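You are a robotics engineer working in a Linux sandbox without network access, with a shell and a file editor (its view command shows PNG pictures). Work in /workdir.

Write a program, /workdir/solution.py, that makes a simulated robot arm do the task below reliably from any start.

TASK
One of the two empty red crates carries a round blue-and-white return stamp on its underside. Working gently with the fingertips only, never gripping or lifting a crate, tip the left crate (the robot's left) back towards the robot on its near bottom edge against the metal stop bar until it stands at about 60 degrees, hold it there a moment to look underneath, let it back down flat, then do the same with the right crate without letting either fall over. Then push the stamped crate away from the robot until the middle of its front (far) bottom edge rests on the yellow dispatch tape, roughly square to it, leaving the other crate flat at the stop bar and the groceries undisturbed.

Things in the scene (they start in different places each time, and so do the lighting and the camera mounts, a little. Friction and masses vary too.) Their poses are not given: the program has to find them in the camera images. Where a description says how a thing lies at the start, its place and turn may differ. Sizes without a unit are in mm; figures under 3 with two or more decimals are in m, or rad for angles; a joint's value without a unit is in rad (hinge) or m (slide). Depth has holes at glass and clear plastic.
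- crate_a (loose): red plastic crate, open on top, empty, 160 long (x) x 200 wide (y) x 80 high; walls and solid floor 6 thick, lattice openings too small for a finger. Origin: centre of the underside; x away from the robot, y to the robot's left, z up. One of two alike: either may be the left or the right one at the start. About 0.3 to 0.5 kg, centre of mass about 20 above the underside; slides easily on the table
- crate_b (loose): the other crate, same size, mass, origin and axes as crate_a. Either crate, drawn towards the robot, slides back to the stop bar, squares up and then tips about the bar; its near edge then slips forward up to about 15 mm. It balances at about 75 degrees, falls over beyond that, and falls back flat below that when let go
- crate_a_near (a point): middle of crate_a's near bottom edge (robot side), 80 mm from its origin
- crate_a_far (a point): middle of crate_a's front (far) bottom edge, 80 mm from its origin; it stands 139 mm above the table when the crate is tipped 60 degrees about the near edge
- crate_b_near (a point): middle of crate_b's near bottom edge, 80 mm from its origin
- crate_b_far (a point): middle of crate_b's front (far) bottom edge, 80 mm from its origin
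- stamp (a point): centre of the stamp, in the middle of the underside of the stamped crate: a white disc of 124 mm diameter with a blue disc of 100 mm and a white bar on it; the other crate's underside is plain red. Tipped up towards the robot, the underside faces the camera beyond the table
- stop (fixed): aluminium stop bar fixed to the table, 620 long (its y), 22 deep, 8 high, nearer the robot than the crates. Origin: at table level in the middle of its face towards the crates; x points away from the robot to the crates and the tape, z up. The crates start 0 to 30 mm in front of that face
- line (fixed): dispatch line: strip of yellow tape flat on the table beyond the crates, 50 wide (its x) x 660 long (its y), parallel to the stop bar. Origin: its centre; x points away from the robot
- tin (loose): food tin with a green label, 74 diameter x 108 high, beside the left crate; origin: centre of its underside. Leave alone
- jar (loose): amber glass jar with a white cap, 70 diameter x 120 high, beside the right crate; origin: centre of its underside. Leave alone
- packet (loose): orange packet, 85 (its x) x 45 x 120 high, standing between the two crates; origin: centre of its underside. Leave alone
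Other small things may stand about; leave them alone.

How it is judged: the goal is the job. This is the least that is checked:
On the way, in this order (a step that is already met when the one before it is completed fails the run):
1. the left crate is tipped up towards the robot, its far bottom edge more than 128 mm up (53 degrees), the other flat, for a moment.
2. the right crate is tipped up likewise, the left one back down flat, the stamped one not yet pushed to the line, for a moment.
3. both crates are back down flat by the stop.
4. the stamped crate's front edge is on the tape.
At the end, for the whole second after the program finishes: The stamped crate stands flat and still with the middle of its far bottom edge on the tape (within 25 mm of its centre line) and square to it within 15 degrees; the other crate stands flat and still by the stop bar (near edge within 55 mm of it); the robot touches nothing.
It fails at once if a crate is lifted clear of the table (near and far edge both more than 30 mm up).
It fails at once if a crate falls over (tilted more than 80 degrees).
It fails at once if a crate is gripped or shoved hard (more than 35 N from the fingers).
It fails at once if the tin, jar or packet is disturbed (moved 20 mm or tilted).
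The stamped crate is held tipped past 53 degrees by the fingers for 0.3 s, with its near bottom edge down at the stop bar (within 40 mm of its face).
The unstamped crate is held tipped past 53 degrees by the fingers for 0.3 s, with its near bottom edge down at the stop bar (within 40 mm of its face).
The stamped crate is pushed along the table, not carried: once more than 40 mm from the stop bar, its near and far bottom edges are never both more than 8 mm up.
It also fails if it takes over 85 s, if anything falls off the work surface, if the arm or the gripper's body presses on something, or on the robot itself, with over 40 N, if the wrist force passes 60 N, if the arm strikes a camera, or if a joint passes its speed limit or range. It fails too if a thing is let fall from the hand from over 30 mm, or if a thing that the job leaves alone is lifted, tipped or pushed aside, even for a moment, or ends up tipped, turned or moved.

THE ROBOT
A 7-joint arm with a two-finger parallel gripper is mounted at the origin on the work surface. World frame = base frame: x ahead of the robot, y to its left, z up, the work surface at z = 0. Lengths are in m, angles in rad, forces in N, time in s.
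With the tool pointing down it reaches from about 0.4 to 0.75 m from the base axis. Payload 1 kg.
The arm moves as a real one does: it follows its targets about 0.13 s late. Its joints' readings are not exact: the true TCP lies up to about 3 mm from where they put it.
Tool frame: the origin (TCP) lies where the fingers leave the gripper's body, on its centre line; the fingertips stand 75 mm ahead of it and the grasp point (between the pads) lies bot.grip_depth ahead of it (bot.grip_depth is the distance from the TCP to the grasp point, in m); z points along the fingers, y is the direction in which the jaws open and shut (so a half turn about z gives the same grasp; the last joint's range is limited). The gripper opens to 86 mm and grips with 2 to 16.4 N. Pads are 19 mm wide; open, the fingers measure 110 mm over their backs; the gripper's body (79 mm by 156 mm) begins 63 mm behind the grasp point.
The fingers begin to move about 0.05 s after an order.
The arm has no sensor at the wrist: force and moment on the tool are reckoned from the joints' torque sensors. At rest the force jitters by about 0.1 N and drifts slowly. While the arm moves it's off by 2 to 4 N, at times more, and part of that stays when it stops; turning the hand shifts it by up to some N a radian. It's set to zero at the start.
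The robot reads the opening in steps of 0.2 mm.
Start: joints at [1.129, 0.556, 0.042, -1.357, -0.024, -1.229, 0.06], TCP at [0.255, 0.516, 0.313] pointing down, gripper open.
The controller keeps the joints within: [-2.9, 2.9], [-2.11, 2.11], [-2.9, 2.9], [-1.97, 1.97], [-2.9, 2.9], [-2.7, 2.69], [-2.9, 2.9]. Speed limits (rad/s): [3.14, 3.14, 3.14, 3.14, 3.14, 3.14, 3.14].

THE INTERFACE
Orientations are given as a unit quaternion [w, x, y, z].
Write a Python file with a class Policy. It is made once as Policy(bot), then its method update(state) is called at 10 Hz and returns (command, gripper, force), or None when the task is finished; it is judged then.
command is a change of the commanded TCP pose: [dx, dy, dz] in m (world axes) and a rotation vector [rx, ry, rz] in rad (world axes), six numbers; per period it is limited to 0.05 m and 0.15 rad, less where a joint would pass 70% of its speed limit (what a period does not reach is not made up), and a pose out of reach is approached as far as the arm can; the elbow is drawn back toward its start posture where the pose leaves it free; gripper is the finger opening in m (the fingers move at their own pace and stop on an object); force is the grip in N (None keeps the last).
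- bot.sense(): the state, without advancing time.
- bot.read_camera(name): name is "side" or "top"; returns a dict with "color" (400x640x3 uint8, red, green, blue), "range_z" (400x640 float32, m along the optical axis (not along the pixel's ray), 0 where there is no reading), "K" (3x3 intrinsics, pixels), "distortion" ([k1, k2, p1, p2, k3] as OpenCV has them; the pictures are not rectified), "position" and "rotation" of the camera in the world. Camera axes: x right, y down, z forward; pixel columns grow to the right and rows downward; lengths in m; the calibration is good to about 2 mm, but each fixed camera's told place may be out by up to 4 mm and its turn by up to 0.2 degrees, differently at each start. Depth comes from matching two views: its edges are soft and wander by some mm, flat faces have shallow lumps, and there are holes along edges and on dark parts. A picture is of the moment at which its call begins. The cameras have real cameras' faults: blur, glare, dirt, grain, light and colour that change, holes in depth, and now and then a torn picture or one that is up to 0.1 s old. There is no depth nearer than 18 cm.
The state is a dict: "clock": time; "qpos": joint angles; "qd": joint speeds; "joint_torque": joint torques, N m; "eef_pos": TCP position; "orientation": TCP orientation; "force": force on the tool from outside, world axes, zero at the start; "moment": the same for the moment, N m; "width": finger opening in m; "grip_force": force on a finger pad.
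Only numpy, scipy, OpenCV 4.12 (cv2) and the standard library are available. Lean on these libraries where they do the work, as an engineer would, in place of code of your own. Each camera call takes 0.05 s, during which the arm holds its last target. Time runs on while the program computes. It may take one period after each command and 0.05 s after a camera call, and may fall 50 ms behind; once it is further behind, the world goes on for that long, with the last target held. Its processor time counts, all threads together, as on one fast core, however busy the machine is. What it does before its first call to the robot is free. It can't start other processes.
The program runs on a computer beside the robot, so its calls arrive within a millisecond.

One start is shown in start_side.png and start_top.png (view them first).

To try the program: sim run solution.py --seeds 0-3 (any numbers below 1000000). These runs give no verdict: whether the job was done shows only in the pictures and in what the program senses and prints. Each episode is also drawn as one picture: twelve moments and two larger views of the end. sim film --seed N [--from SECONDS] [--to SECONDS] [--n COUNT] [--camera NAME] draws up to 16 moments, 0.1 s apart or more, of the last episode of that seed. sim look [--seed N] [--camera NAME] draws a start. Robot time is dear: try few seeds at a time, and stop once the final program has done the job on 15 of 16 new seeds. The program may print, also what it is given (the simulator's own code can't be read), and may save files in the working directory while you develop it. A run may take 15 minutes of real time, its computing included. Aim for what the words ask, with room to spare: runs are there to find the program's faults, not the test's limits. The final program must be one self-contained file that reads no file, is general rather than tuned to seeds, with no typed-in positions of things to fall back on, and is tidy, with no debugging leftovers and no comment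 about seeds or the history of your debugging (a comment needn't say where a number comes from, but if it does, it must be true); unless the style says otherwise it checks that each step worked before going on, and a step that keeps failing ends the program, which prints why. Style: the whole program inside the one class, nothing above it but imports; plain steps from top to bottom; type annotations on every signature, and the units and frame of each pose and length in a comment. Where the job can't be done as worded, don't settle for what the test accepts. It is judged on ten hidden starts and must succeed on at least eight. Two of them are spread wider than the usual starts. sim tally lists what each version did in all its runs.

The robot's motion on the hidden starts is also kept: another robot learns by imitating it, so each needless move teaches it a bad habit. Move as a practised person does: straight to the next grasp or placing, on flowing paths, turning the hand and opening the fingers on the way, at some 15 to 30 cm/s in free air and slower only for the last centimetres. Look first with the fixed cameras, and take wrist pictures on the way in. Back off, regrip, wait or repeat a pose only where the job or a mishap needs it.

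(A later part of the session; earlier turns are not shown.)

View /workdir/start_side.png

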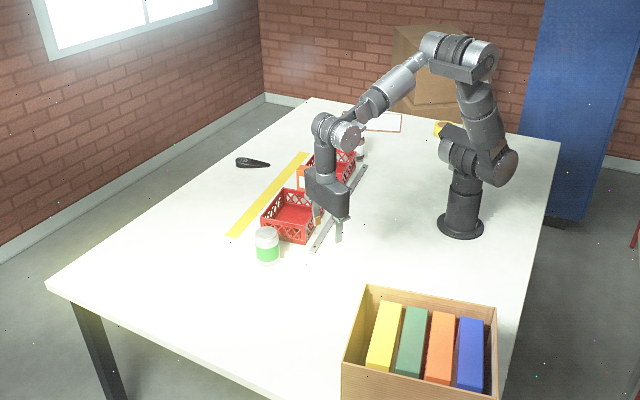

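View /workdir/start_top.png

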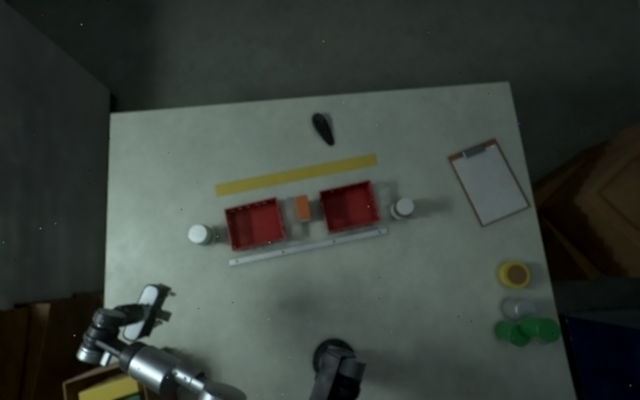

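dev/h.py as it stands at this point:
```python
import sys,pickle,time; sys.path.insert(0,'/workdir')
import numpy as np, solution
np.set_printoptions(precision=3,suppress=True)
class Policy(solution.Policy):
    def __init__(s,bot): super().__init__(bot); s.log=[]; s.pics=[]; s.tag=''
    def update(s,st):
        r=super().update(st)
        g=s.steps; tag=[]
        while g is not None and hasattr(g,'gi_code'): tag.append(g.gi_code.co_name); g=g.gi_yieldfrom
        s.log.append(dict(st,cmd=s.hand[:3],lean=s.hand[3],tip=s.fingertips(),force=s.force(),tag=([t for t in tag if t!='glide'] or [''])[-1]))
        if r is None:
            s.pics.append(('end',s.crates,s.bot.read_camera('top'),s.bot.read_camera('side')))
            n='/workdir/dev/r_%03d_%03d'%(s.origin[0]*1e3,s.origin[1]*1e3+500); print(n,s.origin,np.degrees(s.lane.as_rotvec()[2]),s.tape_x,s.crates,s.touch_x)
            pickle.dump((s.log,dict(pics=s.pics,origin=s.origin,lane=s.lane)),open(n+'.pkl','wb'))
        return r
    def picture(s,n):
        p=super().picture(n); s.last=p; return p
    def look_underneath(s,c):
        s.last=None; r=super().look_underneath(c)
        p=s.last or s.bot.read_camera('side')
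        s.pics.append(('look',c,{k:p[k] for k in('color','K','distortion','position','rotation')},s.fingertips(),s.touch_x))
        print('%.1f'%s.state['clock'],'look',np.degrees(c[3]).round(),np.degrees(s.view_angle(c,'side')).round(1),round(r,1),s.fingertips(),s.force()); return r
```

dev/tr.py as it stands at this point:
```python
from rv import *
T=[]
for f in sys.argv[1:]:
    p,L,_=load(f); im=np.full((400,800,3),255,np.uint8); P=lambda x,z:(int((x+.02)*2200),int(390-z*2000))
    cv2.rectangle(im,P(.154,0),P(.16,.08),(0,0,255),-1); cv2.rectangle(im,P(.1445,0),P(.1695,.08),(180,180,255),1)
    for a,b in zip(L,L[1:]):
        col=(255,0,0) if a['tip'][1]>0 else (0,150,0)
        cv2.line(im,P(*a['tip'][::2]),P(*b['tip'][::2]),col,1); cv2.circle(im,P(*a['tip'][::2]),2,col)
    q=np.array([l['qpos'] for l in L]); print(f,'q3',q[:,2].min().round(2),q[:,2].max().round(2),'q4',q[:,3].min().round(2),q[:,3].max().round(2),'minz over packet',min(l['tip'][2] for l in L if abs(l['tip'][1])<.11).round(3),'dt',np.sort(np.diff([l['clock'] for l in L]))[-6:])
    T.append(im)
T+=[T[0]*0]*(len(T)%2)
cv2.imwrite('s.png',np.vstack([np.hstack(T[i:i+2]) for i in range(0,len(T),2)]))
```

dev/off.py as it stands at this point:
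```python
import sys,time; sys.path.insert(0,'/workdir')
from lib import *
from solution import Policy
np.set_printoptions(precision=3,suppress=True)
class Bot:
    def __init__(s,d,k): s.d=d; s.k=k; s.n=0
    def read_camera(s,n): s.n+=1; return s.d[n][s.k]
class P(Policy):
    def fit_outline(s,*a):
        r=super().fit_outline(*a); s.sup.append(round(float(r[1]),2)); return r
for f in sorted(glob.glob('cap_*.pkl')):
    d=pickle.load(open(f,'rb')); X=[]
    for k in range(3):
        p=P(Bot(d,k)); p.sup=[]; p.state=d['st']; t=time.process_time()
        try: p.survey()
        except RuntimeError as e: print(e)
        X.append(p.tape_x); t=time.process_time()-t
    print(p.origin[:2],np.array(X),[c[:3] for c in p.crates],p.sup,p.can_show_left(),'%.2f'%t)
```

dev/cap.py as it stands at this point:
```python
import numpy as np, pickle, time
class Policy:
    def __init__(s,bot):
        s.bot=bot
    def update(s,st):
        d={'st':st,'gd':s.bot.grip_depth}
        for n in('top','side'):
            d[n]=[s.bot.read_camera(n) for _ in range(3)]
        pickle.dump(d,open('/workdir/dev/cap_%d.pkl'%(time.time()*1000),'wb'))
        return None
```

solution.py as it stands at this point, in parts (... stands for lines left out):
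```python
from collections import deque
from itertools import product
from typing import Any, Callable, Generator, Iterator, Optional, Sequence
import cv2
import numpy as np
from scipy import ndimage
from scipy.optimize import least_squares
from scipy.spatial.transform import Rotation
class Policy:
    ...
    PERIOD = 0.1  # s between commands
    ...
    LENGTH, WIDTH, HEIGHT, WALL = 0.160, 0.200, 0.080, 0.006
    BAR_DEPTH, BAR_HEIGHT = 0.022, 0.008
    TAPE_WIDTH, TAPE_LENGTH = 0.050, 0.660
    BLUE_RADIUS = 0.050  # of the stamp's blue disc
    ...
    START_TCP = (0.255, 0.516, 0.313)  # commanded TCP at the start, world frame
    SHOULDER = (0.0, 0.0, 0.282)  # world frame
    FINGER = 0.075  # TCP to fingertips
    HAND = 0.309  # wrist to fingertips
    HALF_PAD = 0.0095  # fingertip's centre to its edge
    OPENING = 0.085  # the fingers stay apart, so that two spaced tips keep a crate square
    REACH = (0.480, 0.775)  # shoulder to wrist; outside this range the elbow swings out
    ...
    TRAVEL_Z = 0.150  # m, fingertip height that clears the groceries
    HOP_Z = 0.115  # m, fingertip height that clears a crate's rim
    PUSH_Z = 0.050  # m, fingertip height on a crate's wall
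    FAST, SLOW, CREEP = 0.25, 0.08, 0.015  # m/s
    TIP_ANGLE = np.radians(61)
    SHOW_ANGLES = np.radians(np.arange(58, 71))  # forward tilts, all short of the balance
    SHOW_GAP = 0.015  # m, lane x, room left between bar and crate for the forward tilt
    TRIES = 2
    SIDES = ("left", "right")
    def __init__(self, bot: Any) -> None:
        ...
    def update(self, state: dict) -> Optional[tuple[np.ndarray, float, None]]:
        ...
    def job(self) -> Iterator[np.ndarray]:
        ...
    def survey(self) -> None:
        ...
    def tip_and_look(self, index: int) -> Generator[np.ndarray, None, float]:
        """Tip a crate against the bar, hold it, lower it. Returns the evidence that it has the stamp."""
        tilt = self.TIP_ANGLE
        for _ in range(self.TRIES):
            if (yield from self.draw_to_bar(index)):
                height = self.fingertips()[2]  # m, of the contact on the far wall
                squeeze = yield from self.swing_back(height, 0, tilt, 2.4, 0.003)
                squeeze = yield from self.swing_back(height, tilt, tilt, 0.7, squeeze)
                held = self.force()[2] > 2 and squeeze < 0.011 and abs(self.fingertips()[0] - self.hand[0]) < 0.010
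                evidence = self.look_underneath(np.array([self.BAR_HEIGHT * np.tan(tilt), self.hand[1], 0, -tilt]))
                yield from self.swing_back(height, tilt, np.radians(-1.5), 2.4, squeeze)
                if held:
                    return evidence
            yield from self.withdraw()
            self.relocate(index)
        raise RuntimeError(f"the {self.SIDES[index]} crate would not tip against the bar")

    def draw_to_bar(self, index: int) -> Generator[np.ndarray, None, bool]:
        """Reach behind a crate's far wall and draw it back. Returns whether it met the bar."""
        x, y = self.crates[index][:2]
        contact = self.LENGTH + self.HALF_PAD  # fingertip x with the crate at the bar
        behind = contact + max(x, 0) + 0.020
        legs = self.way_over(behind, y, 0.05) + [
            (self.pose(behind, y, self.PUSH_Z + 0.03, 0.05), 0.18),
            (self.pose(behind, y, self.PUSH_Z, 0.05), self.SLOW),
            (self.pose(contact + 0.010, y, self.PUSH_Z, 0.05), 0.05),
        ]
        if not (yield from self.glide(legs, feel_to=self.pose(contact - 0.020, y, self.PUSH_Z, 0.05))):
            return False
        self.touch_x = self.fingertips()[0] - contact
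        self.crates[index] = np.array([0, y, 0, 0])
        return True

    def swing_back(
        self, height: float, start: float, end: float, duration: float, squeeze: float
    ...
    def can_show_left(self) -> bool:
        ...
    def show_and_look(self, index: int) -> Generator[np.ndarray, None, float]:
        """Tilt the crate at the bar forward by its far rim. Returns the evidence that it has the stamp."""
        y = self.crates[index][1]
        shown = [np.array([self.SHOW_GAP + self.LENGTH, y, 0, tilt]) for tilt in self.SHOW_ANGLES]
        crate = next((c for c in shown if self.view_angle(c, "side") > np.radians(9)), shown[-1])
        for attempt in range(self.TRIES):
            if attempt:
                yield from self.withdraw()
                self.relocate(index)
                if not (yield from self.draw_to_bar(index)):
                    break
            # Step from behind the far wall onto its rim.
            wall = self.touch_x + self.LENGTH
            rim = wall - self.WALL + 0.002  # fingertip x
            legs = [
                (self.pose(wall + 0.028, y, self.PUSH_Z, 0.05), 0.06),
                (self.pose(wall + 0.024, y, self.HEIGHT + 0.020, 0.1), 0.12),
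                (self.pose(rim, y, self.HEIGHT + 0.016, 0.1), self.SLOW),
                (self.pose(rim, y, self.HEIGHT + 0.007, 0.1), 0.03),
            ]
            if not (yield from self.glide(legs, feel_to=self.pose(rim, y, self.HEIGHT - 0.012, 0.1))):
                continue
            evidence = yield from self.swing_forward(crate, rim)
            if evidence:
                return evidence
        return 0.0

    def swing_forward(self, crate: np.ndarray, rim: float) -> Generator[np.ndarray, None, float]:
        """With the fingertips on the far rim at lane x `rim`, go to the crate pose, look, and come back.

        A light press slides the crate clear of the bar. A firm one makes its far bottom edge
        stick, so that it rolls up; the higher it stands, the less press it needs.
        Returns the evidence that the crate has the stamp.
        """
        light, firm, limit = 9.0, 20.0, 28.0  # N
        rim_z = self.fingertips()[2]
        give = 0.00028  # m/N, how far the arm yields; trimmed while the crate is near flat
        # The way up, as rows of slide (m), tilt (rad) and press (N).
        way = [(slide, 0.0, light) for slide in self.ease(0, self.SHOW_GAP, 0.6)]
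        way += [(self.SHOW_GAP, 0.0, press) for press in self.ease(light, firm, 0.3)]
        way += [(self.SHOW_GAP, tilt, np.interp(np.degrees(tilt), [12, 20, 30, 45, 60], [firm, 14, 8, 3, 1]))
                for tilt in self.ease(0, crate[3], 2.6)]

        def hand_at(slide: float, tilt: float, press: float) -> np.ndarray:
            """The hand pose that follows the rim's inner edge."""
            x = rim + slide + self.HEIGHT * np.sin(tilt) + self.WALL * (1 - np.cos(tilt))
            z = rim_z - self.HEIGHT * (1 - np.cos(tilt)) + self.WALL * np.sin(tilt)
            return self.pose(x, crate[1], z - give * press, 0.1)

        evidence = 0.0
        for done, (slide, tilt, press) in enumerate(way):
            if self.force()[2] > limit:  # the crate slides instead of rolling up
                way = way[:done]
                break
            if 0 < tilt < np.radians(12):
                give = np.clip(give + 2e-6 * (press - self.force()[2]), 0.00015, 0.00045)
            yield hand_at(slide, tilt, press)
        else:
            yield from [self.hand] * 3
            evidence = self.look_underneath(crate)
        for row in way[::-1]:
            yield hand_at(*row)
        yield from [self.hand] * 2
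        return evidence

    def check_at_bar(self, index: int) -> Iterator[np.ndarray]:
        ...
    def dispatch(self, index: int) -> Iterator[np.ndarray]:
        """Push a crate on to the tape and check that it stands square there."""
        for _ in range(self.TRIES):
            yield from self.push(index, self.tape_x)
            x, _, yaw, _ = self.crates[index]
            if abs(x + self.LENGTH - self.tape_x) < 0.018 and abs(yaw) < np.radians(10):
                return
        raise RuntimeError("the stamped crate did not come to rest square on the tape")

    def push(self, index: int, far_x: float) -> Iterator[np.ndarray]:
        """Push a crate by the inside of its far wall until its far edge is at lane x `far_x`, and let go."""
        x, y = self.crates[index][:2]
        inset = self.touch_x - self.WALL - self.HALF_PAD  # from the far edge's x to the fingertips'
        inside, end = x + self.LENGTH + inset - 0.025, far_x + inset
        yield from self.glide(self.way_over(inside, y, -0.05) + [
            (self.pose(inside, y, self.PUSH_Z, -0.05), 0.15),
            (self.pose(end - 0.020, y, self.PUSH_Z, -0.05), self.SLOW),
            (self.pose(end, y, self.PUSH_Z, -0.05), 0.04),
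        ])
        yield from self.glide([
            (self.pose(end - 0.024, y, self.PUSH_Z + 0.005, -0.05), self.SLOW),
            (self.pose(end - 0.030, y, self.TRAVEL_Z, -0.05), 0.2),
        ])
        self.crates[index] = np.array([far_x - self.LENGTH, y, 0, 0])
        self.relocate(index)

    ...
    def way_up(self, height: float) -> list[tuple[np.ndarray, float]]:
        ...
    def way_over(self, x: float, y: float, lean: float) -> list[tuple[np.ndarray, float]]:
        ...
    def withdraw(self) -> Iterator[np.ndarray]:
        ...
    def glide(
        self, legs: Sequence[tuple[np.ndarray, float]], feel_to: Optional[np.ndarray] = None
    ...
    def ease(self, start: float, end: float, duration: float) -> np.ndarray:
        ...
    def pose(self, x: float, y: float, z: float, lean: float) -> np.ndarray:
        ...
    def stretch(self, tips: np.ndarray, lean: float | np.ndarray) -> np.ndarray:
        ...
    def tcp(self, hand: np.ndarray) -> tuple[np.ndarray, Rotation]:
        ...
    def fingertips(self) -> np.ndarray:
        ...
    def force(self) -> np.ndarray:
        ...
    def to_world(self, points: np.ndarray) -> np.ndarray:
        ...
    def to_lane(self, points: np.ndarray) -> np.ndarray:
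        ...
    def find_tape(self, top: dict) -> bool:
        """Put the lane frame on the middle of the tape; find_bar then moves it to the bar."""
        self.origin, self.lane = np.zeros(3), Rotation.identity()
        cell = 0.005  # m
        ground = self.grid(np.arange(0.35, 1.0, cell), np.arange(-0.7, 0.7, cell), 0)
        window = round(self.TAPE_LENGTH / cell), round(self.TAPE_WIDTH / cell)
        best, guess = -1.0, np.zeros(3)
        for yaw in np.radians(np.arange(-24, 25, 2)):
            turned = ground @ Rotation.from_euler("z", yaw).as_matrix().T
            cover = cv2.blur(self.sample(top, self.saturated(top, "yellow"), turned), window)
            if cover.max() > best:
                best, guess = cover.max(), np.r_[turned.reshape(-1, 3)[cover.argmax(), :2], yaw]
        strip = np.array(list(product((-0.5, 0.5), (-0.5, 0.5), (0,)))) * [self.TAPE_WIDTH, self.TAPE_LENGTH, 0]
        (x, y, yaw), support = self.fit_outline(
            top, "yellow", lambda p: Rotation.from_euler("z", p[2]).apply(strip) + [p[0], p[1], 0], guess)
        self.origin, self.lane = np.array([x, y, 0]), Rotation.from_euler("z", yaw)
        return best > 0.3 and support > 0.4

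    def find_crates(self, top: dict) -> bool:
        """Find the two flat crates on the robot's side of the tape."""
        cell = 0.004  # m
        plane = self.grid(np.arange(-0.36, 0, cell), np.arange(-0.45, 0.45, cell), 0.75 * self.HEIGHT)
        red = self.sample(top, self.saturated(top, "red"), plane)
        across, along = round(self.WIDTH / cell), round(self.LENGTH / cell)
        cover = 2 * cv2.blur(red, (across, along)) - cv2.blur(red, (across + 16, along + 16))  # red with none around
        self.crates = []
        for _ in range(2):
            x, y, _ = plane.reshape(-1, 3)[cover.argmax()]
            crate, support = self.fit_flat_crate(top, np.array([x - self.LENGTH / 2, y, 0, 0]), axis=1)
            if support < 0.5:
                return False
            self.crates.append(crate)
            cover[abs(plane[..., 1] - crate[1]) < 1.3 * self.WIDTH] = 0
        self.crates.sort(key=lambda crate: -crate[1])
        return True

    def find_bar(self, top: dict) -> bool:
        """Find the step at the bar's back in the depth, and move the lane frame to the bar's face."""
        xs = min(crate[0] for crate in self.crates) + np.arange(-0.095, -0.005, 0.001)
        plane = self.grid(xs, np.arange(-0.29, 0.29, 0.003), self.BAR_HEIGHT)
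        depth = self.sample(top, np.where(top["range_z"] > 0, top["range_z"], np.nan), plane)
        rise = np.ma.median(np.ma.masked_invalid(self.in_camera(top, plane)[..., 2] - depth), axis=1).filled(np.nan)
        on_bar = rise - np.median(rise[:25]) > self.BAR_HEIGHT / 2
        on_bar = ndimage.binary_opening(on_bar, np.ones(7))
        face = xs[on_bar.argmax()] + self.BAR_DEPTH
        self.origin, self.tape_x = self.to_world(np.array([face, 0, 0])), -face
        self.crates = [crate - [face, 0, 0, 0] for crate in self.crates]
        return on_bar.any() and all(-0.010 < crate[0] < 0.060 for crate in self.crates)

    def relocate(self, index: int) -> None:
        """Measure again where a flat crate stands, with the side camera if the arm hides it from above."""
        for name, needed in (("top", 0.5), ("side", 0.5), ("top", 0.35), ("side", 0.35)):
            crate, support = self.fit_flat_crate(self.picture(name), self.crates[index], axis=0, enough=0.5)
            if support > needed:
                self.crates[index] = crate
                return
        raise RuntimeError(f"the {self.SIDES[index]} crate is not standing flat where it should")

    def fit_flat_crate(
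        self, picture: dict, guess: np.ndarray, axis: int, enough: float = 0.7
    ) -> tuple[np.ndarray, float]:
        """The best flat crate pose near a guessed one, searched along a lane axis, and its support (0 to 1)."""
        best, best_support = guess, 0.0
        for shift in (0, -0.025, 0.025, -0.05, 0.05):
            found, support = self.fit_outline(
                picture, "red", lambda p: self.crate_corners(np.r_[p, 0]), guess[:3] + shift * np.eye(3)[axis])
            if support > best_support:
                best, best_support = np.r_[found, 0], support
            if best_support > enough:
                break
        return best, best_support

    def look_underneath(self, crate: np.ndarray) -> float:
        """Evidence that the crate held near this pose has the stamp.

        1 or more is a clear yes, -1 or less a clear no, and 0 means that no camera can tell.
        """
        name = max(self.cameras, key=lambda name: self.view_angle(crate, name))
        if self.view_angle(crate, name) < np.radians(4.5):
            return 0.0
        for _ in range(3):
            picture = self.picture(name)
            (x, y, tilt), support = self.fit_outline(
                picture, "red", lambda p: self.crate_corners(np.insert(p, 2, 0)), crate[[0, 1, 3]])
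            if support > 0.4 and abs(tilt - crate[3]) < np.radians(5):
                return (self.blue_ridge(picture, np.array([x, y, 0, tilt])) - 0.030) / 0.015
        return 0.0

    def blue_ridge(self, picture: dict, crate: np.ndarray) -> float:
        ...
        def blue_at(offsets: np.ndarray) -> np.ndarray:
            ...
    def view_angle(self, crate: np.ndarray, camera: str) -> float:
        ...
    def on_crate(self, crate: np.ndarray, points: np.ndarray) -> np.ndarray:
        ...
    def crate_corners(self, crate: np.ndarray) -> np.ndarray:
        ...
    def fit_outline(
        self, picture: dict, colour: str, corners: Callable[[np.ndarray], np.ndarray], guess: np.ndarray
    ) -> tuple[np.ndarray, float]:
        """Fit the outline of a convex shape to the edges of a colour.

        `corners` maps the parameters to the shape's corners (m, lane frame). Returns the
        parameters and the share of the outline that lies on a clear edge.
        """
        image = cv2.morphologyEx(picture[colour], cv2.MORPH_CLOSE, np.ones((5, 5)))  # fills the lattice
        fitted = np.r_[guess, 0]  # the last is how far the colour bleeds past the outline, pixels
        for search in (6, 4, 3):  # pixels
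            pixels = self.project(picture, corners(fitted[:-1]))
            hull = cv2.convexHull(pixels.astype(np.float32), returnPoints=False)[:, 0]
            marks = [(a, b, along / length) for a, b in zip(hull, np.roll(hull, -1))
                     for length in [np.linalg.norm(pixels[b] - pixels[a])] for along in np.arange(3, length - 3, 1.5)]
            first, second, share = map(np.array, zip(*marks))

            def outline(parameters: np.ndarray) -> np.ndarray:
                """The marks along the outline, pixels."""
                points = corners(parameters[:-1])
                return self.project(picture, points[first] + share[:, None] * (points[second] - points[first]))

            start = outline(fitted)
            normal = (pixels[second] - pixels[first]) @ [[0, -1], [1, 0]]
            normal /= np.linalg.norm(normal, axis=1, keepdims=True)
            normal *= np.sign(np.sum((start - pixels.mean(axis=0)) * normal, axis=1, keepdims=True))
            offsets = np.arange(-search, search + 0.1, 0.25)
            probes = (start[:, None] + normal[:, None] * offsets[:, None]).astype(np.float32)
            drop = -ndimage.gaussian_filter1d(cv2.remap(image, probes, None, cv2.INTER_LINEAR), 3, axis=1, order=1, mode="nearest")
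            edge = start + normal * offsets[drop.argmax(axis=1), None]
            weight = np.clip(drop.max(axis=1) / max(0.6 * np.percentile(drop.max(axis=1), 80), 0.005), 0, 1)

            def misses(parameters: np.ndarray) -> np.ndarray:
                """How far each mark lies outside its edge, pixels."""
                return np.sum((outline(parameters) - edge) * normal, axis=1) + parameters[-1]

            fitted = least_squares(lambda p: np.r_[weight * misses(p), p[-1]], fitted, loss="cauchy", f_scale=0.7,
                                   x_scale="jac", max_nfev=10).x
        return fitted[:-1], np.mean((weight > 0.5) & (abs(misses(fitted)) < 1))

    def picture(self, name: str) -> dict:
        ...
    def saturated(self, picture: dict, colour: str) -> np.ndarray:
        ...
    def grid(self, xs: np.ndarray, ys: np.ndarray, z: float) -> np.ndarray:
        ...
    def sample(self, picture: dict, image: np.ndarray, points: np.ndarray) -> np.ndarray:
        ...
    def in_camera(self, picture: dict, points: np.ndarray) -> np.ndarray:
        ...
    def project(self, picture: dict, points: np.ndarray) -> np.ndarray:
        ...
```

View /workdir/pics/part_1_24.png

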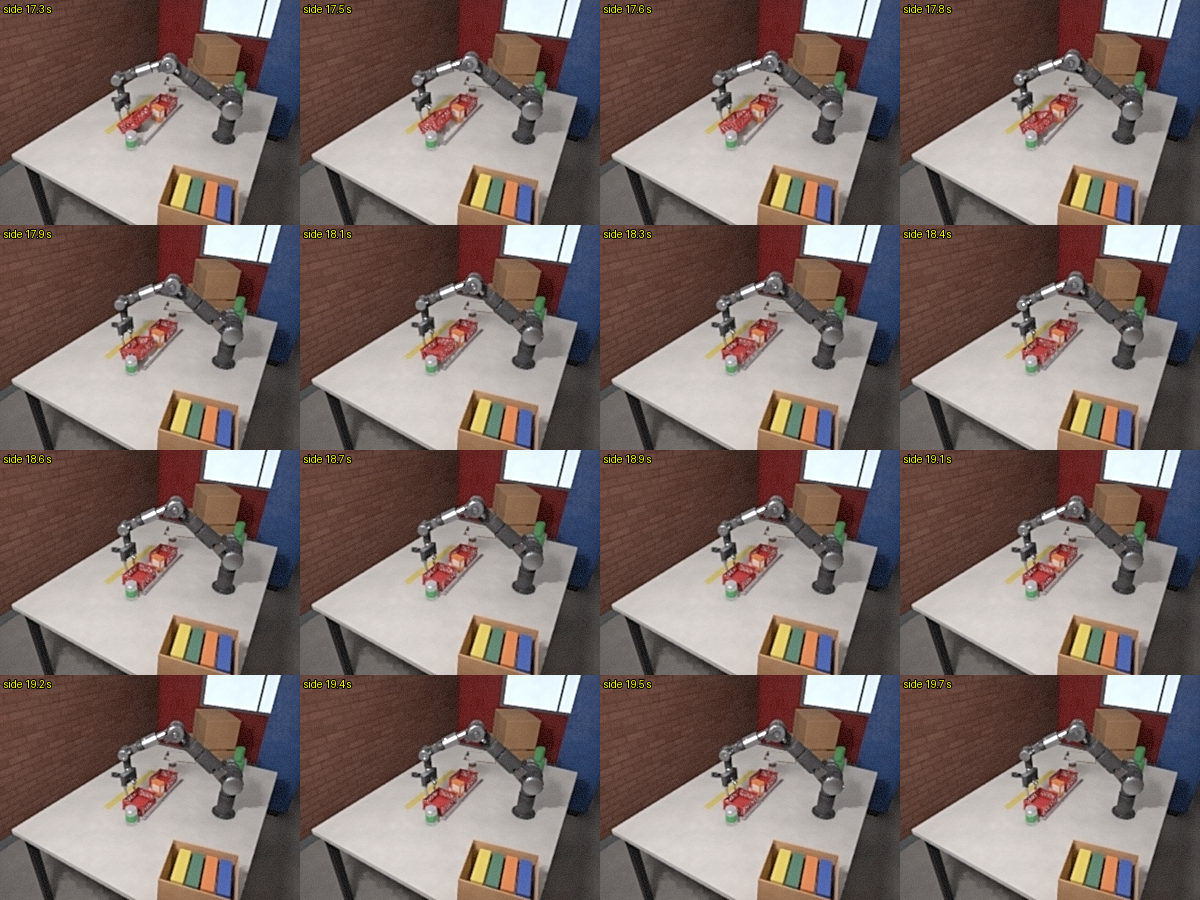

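```bash
cd /workdir; python3 - <<'E'
s=open('solution.py').read()
def rep(a,b):
    global s
    assert s.count(a)==1,a; s=s.replace(a,b)
rep("light, firm, limit = 9.0, 20.0, 28.0  # N","light, drag, firm, limit = 6.0, 10.0, 20.0, 28.0  # N")
rep("""        for row in way[::-1]:
            yield hand_at(*row)
""","""        for slide, tilt, press in way[::-1]:
            yield hand_at(slide, tilt, press if tilt else max(press, drag))
""")
rep("rim = wall - self.WALL + 0.002  # fingertip x","rim = wall - self.WALL + 0.001  # fingertip x, m")
rep("contact + 0.010, y","contact + 0.012, y"); rep("contact - 0.020, y","contact - 0.030, y")
rep("""                return (self.blue_ridge(picture, np.array([x, y, 0, tilt])) - 0.030) / 0.015
""","""                evidence = (self.blue_ridge(picture, np.array([x, y, 0, tilt])) - 0.030) / 0.015
                print(f"At {self.state['clock']:.1f} s the {name} camera sees the underside: evidence {evidence:+.1f}.")
                return evidence
""")
rep("""        for _ in range(self.TRIES):
            if (yield from self.draw_to_bar(index)):""","""        for _ in range(self.TRIES):
            if (yield from self.draw_to_bar(index)):""")
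open('solution.py','w').write(s)
E
cat > dev/h3.py <<'E'
import sys; sys.path.insert(0,'/workdir/dev')
import h, numpy as np
class Policy(h.Policy):
    n=0; m=0
    def look_underneath(s,c):
        r=super().look_underneath(c)
        if c[3]>0:
            s.n+=1
            if s.n==1: return 0.0
        return r
    def relocate(s,i):
        super().relocate(i); s.m+=1; print('%.1f'%s.state['clock'],'relocate',i,s.crates[i])
        if s.m==2: s.crates[i][0]=-.011
E
mv dev/r_*.pkl dev/old/; sim run dev/h3.py --seeds 5; cd dev; python3 tr.py r_*.pkl
```

```text
seed 5: ran (59.16 s, 0.36 s of it while the program computed)
  peaks (forces smoothed over 0.04 s; joint_speed as a share of its limit): {'wrist_N': 19.64, 'joint_speed': 0.24}
  printed:
    7.9 look -61.0 -40.9 0.0 [0.058 0.165 0.162] [ 3.712 -3.352  6.988]
    No camera has seen an underside: tilting the left crate forward as well.
    At 16.5 s the side camera sees the underside: evidence +10.4.
    16.5 look 62.0 9.6 10.4 [0.245 0.167 0.045] [-1.203 -0.25   0.68 ]
    21.1 relocate 0 [ 0.007  0.177 -0.052  0.   ]
    At 29.8 s the side camera sees the underside: evidence +8.6.
    29.8 look 62.0 9.6 8.6 [0.245 0.167 0.045] [-2.859 -0.412  1.731]
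    33.5 relocate 0 [0.005 0.174 0.009 0.   ]
    37.2 relocate 0 [ 0.05   0.182 -0.066  0.   ]
    48.7 look -61.0 -34.8 0.0 [ 0.059 -0.18   0.163] [ 4.15  -0.286  7.682]
    51.2 relocate 1 [ 0.002 -0.171  0.032  0.   ]
    57.6 relocate 0 [ 0.094  0.176 -0.007  0.   ]
    Done: the left crate has the stamp and is on the tape.
    /workdir/dev/r_427_489 [ 0.427 -0.01   0.   ] -3.093663920415215 0.2567751003771722 [array([ 0.094,  0.176, -0.007,  0.   ]), array([ 0.002, -0.171,  0.032,  0.   ])] 0.002370583811746041
seed 5 drawn, picture: /workdir/pics/film_40_5.png
1 run
r_427_489.pkl q3 -0.13 0.18 q4 -1.61 -0.94 minz over packet 0.151 dt [0.15  0.15  0.15  0.15  0.15  0.508]
```

```bash
cd /workdir; python3 - <<'E'
s=open('solution.py').read()
def rep(a,b):
    global s
    assert s.count(a)==1,a; s=s.replace(a,b)
def between(a,b,new):
    global s
    i=s.index(a); j=s.index(b,i); s=s[:i]+new+s[j:]
between("    def relocate","    def look_underneath",'''    def relocate(self, index: int) -> None:
        """Measure again where a flat crate stands: first where it is expected, then along the lane.

        The arm often hides half of it from above, so both cameras get a turn.
        """
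        for name, step, needed in (("top", 0, 0.5), ("side", 0, 0.5), ("side", 0.025, 0.4), ("top", 0.025, 0.4)):
            crate, support = self.fit_flat_crate(self.picture(name), self.crates[index], (step, 0))
            if support > needed:
                self.crates[index] = crate
                return
        raise RuntimeError(f"the {self.SIDES[index]} crate is not standing flat where it should")

    def fit_flat_crate(self, picture: dict, guess: np.ndarray, step: tuple[float, float]) -> tuple[np.ndarray, float]:
        """The best flat crate pose within two steps (m, lane x and y) of a guess, and its support (0 to 1)."""
        best, best_support = guess, 0.0
        for count in (0, -1, 1, -2, 2) if any(step) else (0,):
            found, support = self.fit_outline(
                picture, "red", lambda p: self.crate_corners(np.r_[p, 0]), guess[:3] + count * np.r_[step, 0])
            if support > best_support:
                best, best_support = np.r_[found, 0], support
            if best_support > 0.7:
                break
        return best, best_support

''')
rep("y, 0, 0]), axis=1)","y, 0, 0]), (0, 0.025))")
rep("inside, end = x + self.LENGTH + inset - 0.025, far_x + inset","inside, end = min(x + self.LENGTH, far_x) + inset - 0.025, far_x + inset")
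rep("""        rise = np.ma.median(np.ma.masked_invalid(self.in_camera(top, plane)[..., 2] - depth), axis=1).filled(np.nan)
""","""        heights = np.ma.masked_invalid(self.in_camera(top, plane)[..., 2] - depth)
        rise = np.ma.median(heights, axis=1).filled(np.nan)  # m, one value along the bar's length per x
""")
rep("""            drop = -ndimage.gaussian_filter1d(cv2.remap(image, probes, None, cv2.INTER_LINEAR), 3, axis=1, order=1, mode="nearest")
""","""            profiles = cv2.remap(image, probes, None, cv2.INTER_LINEAR)
            drop = -ndimage.gaussian_filter1d(profiles, 3, axis=1, order=1, mode="nearest")
""")
rep("""        best, guess = -1.0, np.zeros(3)
""","""        yellow = self.saturated(top, "yellow")
        best, guess = -1.0, np.zeros(3)
""")
rep('self.sample(top, self.saturated(top, "yellow"), turned)','self.sample(top, yellow, turned)')
open('solution.py','w').write(s)
E
awk 'length>120' solution.py; cd dev; python3 off.py | grep -c camera; cd ..; sed -n 1,300p solution.py
```

```bash
cd /workdir; sim run solution.py --seeds 100-107
```

```text
0
from collections import deque
from itertools import product
from typing import Any, Callable, Generator, Iterator, Optional, Sequence

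import cv2
import numpy as np
from scipy import ndimage
from scipy.optimize import least_squares
from scipy.spatial.transform import Rotation


class Policy:
    """Tip both crates against the stop bar, find the stamp, push that crate to the tape.

    A crate tipped towards the robot turns its underside away from the robot. If no camera
    stands on that side, one crate is also tilted the other way, on its far bottom edge,
    which shows its underside to the side camera.

    Units are m, rad, N and s. Frames:
      world: the robot's base.
      lane:  origin on the table in the middle of the stop bar's face; x towards the tape,
             y to the robot's left, z up.
    A hand pose is [x, y, z, lean, yaw] in the lane frame: the point midway between the
    fingertips, the lean about y (positive: wrist away from the robot) and the turn about z.
    A crate pose is [x, y, yaw, tilt] in the lane frame: the middle of the bottom edge it
    stands on, which is the near edge if tilt <= 0 (towards the robot), else the far edge.
    """

    PERIOD = 0.1  # s between commands

    # The things, m.
    LENGTH, WIDTH, HEIGHT, WALL = 0.160, 0.200, 0.080, 0.006
    BAR_DEPTH, BAR_HEIGHT = 0.022, 0.008
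    TAPE_WIDTH, TAPE_LENGTH = 0.050, 0.660
    BLUE_RADIUS = 0.050  # of the stamp's blue disc

    # The robot, m.
    START_TCP = (0.255, 0.516, 0.313)  # commanded TCP at the start, world frame
    SHOULDER = (0.0, 0.0, 0.282)  # world frame
    FINGER = 0.075  # TCP to fingertips
    HAND = 0.309  # wrist to fingertips
    HALF_PAD = 0.0095  # fingertip's centre to its edge
    OPENING = 0.085  # the fingers stay apart, so that two spaced tips keep a crate square
    REACH = (0.480, 0.775)  # shoulder to wrist; outside this range the elbow swings out

    # The motion.
    TRAVEL_Z = 0.150  # m, fingertip height that clears the groceries
    HOP_Z = 0.115  # m, fingertip height that clears a crate's rim
    PUSH_Z = 0.050  # m, fingertip height on a crate's wall
    FAST, SLOW, CREEP = 0.25, 0.08, 0.015  # m/s
    TIP_ANGLE = np.radians(61)
    SHOW_ANGLES = np.radians(np.arange(58, 71))  # forward tilts, all short of the balance
    SHOW_GAP = 0.015  # m, lane x, room left between bar and crate for the forward tilt
    TRIES = 2
    SIDES = ("left", "right")

    def __init__(self, bot: Any) -> None:
        self.bot = bot
        self.state: dict = {}
        self.origin = np.zeros(3)  # lane origin, m, world frame
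        self.lane = Rotation.identity()  # lane axes in the world frame
        self.tape_x = 0.0  # tape's centre line, m, lane frame
        self.crates: list[np.ndarray] = []  # crate poses, left then right
        self.cameras: dict[str, np.ndarray] = {}  # camera positions, m, world frame
        self.touch_x = 0.0  # where the fingers find the bar's face, m, lane frame
        self.hand = np.zeros(5)  # commanded hand pose
        self.forces: deque = deque(maxlen=5)  # latest force readings, N, world axes
        self.no_load = np.zeros(3)  # force reading without contact, N, world axes
        self.steps = self.job()

    def update(self, state: dict) -> Optional[tuple[np.ndarray, float, None]]:
        """Advance the job by one period and command the change to its next hand pose."""
        self.state = state
        self.forces.append(state["force"])
        try:
            hand = next(self.steps)
        except StopIteration:
            return None
        except RuntimeError as why:
            print(f"Stopped: {why}.")
            return None
        (old_tcp, old_turn), (new_tcp, new_turn) = self.tcp(self.hand), self.tcp(hand)
        self.hand = hand
        return np.r_[new_tcp - old_tcp, (new_turn * old_turn.inv()).as_rotvec()], self.OPENING, None

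    # ---------------------------------------------------------------- the job

    def job(self) -> Iterator[np.ndarray]:
        """The whole task, as one hand pose per period."""
        self.survey()
        evidence = 0.0  # for the stamp being on the left crate; negative: on the right one
        for index, sign in ((0, 1), (1, -1)):
            evidence += sign * (yield from self.tip_and_look(index))
            if abs(evidence) < 1 and (index == 1 or self.can_show_left()):
                print(f"No camera has seen an underside: tilting the {self.SIDES[index]} crate forward as well.")
                evidence += sign * (yield from self.show_and_look(index))
            yield from self.check_at_bar(index)
        if abs(evidence) < 1:
            yield from self.withdraw()
            raise RuntimeError("no camera got a clear view of a crate's underside")
        stamped = 0 if evidence > 0 else 1
        yield from self.dispatch(stamped)
        print(f"Done: the {self.SIDES[stamped]} crate has the stamp and is on the tape.")

    def survey(self) -> None:
        """Find the tape, the stop bar and the crates, and set up the lane frame."""
        for _ in range(4):
            top = self.picture("top")
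            if self.find_tape(top) and self.find_crates(top) and self.find_bar(top):
                break
        else:
            raise RuntimeError("the top camera does not show the tape, the bar and both crates")
        self.cameras = {"top": top["position"], "side": self.bot.read_camera("side")["position"]}
        turn = self.lane.inv() * Rotation.from_quat(self.state["orientation"], scalar_first=True)
        tips = self.to_lane(np.subtract(self.START_TCP, [0, 0, self.FINGER]))
        self.hand = np.r_[tips, 0, turn.as_euler("ZYX")[0]]

    def tip_and_look(self, index: int) -> Generator[np.ndarray, None, float]:
        """Tip a crate against the bar, hold it, lower it. Returns the evidence that it has the stamp."""
        tilt = self.TIP_ANGLE
        for _ in range(self.TRIES):
            if (yield from self.draw_to_bar(index)):
                height = self.fingertips()[2]  # m, of the contact on the far wall
                squeeze = yield from self.swing_back(height, 0, tilt, 2.4, 0.003)
                squeeze = yield from self.swing_back(height, tilt, tilt, 0.7, squeeze)
                held = self.force()[2] > 2 and squeeze < 0.011 and abs(self.fingertips()[0] - self.hand[0]) < 0.010
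                evidence = self.look_underneath(np.array([self.BAR_HEIGHT * np.tan(tilt), self.hand[1], 0, -tilt]))
                yield from self.swing_back(height, tilt, np.radians(-1.5), 2.4, squeeze)
                if held:
                    return evidence
            yield from self.withdraw()
            self.relocate(index)
        raise RuntimeError(f"the {self.SIDES[index]} crate would not tip against the bar")

    def draw_to_bar(self, index: int) -> Generator[np.ndarray, None, bool]:
        """Reach behind a crate's far wall and draw it back. Returns whether it met the bar."""
        x, y = self.crates[index][:2]
        contact = self.LENGTH + self.HALF_PAD  # fingertip x with the crate at the bar
        behind = contact + max(x, 0) + 0.020
        legs = self.way_over(behind, y, 0.05) + [
            (self.pose(behind, y, self.PUSH_Z + 0.03, 0.05), 0.18),
            (self.pose(behind, y, self.PUSH_Z, 0.05), self.SLOW),
            (self.pose(contact + 0.012, y, self.PUSH_Z, 0.05), 0.05),
        ]
        if not (yield from self.glide(legs, feel_to=self.pose(contact - 0.030, y, self.PUSH_Z, 0.05))):
            return False
        self.touch_x = self.fingertips()[0] - contact
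        self.crates[index] = np.array([0, y, 0, 0])
        return True

    def swing_back(
        self, height: float, start: float, end: float, duration: float, squeeze: float
    ) -> Generator[np.ndarray, None, float]:
        """Roll the crate at the bar between two tilts, the fingertips' edges on its far wall.

        The fingers aim `squeeze` (m) inside their arc, trimmed to keep a light load towards
        the bar so that they neither slip nor jam. Returns the trimmed squeeze.
        """
        y = self.hand[1]
        for tilt in self.ease(start, end, duration):
            # Near bottom edge to contact, lane x and z. That edge slides forward as the wall leans on the bar.
            arm = np.array([self.LENGTH * np.cos(tilt) - height * np.sin(tilt),
                            self.LENGTH * np.sin(tilt) + height * np.cos(tilt)])
            outward = arm / np.linalg.norm(arm)
            load = self.force()[::2] @ outward
            squeeze = min(squeeze + np.clip(5e-5 * (7 - load), -0.001, 0.0005), 0.012)
            x, z = arm - squeeze * outward + [self.touch_x + self.BAR_HEIGHT * np.tan(tilt), 0]
            hand = self.pose(x, y, z, 0.05 + 0.2 * tilt)
            yield hand + self.HALF_PAD * np.array([np.cos(hand[3]), 0, -np.sin(hand[3]), 0, 0])
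        return squeeze

    def can_show_left(self) -> bool:
        """Whether the left crate's forward tilt is within reach, or at least the nearer of the two."""
        x = self.SHOW_GAP + self.LENGTH + self.HEIGHT * np.sin(self.SHOW_ANGLES[-1])
        left, right = (self.stretch(np.array([x, crate[1], self.HEIGHT / 2]), 0.0) for crate in self.crates)
        return left <= max(right, self.REACH[1])

    def show_and_look(self, index: int) -> Generator[np.ndarray, None, float]:
        """Tilt the crate at the bar forward by its far rim. Returns the evidence that it has the stamp."""
        y = self.crates[index][1]
        shown = [np.array([self.SHOW_GAP + self.LENGTH, y, 0, tilt]) for tilt in self.SHOW_ANGLES]
        crate = next((c for c in shown if self.view_angle(c, "side") > np.radians(9)), shown[-1])
        for attempt in range(self.TRIES):
            if attempt:
                yield from self.withdraw()
                self.relocate(index)
                if not (yield from self.draw_to_bar(index)):
                    break
            # Step from behind the far wall onto its rim.
            wall = self.touch_x + self.LENGTH
            rim = wall - self.WALL + 0.001  # fingertip x, m
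            legs = [
                (self.pose(wall + 0.028, y, self.PUSH_Z, 0.05), 0.06),
                (self.pose(wall + 0.024, y, self.HEIGHT + 0.020, 0.1), 0.12),
                (self.pose(rim, y, self.HEIGHT + 0.016, 0.1), self.SLOW),
                (self.pose(rim, y, self.HEIGHT + 0.007, 0.1), 0.03),
            ]
            if not (yield from self.glide(legs, feel_to=self.pose(rim, y, self.HEIGHT - 0.012, 0.1))):
                continue
            evidence = yield from self.swing_forward(crate, rim)
            if evidence:
                return evidence
        return 0.0

    def swing_forward(self, crate: np.ndarray, rim: float) -> Generator[np.ndarray, None, float]:
        """With the fingertips on the far rim at lane x `rim`, go to the crate pose, look, and come back.

        A light press slides the crate clear of the bar. A firm one makes its far bottom edge
        stick, so that it rolls up; the higher it stands, the less press it needs.
        Returns the evidence that the crate has the stamp.
        """
        light, drag, firm, limit = 6.0, 10.0, 20.0, 28.0  # N
        rim_z = self.fingertips()[2]
        give = 0.00028  # m/N, how far the arm yields; trimmed while the crate is near flat
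        # The way up, as rows of slide (m), tilt (rad) and press (N).
        way = [(slide, 0.0, light) for slide in self.ease(0, self.SHOW_GAP, 0.6)]
        way += [(self.SHOW_GAP, 0.0, press) for press in self.ease(light, firm, 0.3)]
        way += [(self.SHOW_GAP, tilt, np.interp(np.degrees(tilt), [12, 20, 30, 45, 60], [firm, 14, 8, 3, 1]))
                for tilt in self.ease(0, crate[3], 2.6)]

        def hand_at(slide: float, tilt: float, press: float) -> np.ndarray:
            """The hand pose that follows the rim's inner edge."""
            x = rim + slide + self.HEIGHT * np.sin(tilt) + self.WALL * (1 - np.cos(tilt))
            z = rim_z - self.HEIGHT * (1 - np.cos(tilt)) + self.WALL * np.sin(tilt)
            return self.pose(x, crate[1], z - give * press, 0.1)

        evidence = 0.0
        for done, (slide, tilt, press) in enumerate(way):
            if self.force()[2] > limit:  # the crate slides instead of rolling up
                way = way[:done]
                break
            if 0 < tilt < np.radians(12):
                give = np.clip(give + 2e-6 * (press - self.force()[2]), 0.00015, 0.00045)
            yield hand_at(slide, tilt, press)
        else:
            yield from [self.hand] * 3
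            evidence = self.look_underneath(crate)
        for slide, tilt, press in way[::-1]:
            yield hand_at(slide, tilt, press if tilt else max(press, drag))
        yield from [self.hand] * 2
        return evidence

    def check_at_bar(self, index: int) -> Iterator[np.ndarray]:
        """Check that a lowered crate stands at the bar, and put it back there if it does not."""
        self.relocate(index)
        if -0.010 < self.crates[index][0] < 0.025:
            return
        if self.crates[index][0] < 0:  # it has come down on top of the bar
            yield from self.push(index, self.LENGTH + self.SHOW_GAP)
        if not (yield from self.draw_to_bar(index)):
            yield from self.withdraw()
            raise RuntimeError(f"the {self.SIDES[index]} crate would not go back to the bar")

    def dispatch(self, index: int) -> Iterator[np.ndarray]:
        """Push a crate on to the tape and check that it stands square there."""
        for _ in range(self.TRIES):
            yield from self.push(index, self.tape_x)
            x, _, yaw, _ = self.crates[index]
            if abs(x + self.LENGTH - self.tape_x) < 0.018 and abs(yaw) < np.radians(10):
                return
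        raise RuntimeError("the stamped crate did not come to rest square on the tape")

    def push(self, index: int, far_x: float) -> Iterator[np.ndarray]:
        """Push a crate by the inside of its far wall until its far edge is at lane x `far_x`, and let go."""
        x, y = self.crates[index][:2]
        inset = self.touch_x - self.WALL - self.HALF_PAD  # from the far edge's x to the fingertips'
        inside, end = min(x + self.LENGTH, far_x) + inset - 0.025, far_x + inset
        yield from self.glide(self.way_over(inside, y, -0.05) + [
            (self.pose(inside, y, self.PUSH_Z, -0.05), 0.15),
            (self.pose(end - 0.020, y, self.PUSH_Z, -0.05), self.SLOW),
            (self.pose(end, y, self.PUSH_Z, -0.05), 0.04),
        ])
        yield from self.glide([
            (self.pose(end - 0.024, y, self.PUSH_Z + 0.005, -0.05), self.SLOW),
            (self.pose(end - 0.030, y, self.TRAVEL_Z, -0.05), 0.2),
        ])
        self.crates[index] = np.array([far_x - self.LENGTH, y, 0, 0])
        self.relocate(index)

    # ---------------------------------------------------------------- moving the hand

    def way_up(self, height: float) -> list[tuple[np.ndarray, float]]:
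        """The legs that take the fingers off a crate's far wall or rim and up to a height (m)."""
        x, y, z, lean, _ = self.hand
        if z > self.HOP_Z:
            return []
        if z > self.HEIGHT - 0.015:  # on the rim
            return [(self.pose(x, y, z + 0.015, lean), self.SLOW), (self.pose(x, y, height, lean), 0.2)]
        return [(self.pose(x + 0.022, y, z + 0.003, lean), 0.06), (self.pose(x + 0.022, y, height, lean), 0.2)]

    def way_over(self, x: float, y: float, lean: float) -> list[tuple[np.ndarray, float]]:
        """The legs to above a place (m, lane frame): a hop at the same crate, else over the groceries."""
        same_crate = abs(y - self.hand[1]) < self.WIDTH / 4 and self.hand[2] < self.TRAVEL_Z + 0.01
        height, speed = (self.HOP_Z, 0.15) if same_crate else (self.TRAVEL_Z, self.FAST)
        return self.way_up(height) + [(self.pose(x, y, height, lean), speed)]

    def withdraw(self) -> Iterator[np.ndarray]:
        """Lift the fingers clear of the crates."""
        if legs := self.way_up(self.TRAVEL_Z):
            yield from self.glide(legs)
```

```text
seed 100: ran (37.21 s, 0.31 s of it while the program computed)
  peaks (forces smoothed over 0.04 s; joint_speed as a share of its limit): {'wrist_N': 17.32, 'joint_speed': 0.21}
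  printed:
    No camera has seen an underside: tilting the left crate forward as well.
    At 16.8 s the side camera sees the underside: evidence -1.4.
    Done: the right crate has the stamp and is on the tape.
seed 101: ran (38.48 s, 0.33 s of it while the program computed)
  peaks (forces smoothed over 0.04 s; joint_speed as a share of its limit): {'wrist_N': 18.23, 'joint_speed': 0.18}
  printed:
    No camera has seen an underside: tilting the left crate forward as well.
    At 16.6 s the side camera sees the underside: evidence +15.7.
    Done: the left crate has the stamp and is on the tape.
seed 102: ran (38.75 s, 0.3 s of it while the program computed)
  peaks (forces smoothed over 0.04 s; joint_speed as a share of its limit): {'wrist_N': 17.12, 'joint_speed': 0.21}
  printed:
    No camera has seen an underside: tilting the left crate forward as well.
    At 16.7 s the side camera sees the underside: evidence +16.0.
    Done: the left crate has the stamp and is on the tape.
seed 103: ran (39.23 s, 0.33 s of it while the program computed)
  peaks (forces smoothed over 0.04 s; joint_speed as a share of its limit): {'wrist_N': 18.14, 'joint_speed': 0.19}
  printed:
    No camera has seen an underside: tilting the left crate forward as well.
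    At 16.9 s the side camera sees the underside: evidence +12.6.
    Done: the left crate has the stamp and is on the tape.
seed 104: ran (37.8 s, 0.3 s of it while the program computed)
  peaks (forces smoothed over 0.04 s; joint_speed as a share of its limit): {'wrist_N': 18.36, 'joint_speed': 0.16}
  printed:
    No camera has seen an underside: tilting the left crate forward as well.
    At 16.4 s the side camera sees the underside: evidence +10.8.
    Done: the left crate has the stamp and is on the tape.
seed 105: ran (37.71 s, 0.31 s of it while the program computed)
  peaks (forces smoothed over 0.04 s; joint_speed as a share of its limit): {'wrist_N': 17.97, 'joint_speed': 0.26}
  printed:
    No camera has seen an underside: tilting the right crate forward as well.
    At 28.0 s the side camera sees the underside: evidence +14.3.
    Done: the right crate has the stamp and is on the tape.
seed 106: ran (37.66 s, 0.31 s of it while the program computed)
  peaks (forces smoothed over 0.04 s; joint_speed as a share of its limit): {'wrist_N': 18.45, 'joint_speed': 0.16}
  printed:
    No camera has seen an underside: tilting the left crate forward as well.
    At 16.2 s the side camera sees the underside: evidence +3.6.
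    Done: the left crate has the stamp and is on the tape.
seed 107: ran (38.85 s, 0.3 s of it while the program computed)
  peaks (forces smoothed over 0.04 s; joint_speed as a share of its limit): {'wrist_N': 17.79, 'joint_speed': 0.23}
  printed:
    No camera has seen an underside: tilting the left crate forward as well.
    At 17.2 s the side camera sees the underside: evidence +20.0.
    Done: the left crate has the stamp and is on the tape.
seed 100 drawn, picture: /workdir/pics/film_48_100.png
seed 101 drawn, picture: /workdir/pics/film_48_101.png
seed 102 drawn, picture: /workdir/pics/film_48_102.png
seed 103 drawn, picture: /workdir/pics/film_48_103.png
seed 104 drawn, picture: /workdir/pics/film_48_104.png
seed 105 drawn, picture: /workdir/pics/film_48_105.png
seed 106 drawn, picture: /workdir/pics/film_48_106.png
seed 107 drawn, picture: /workdir/pics/film_48_107.png
8 run
```

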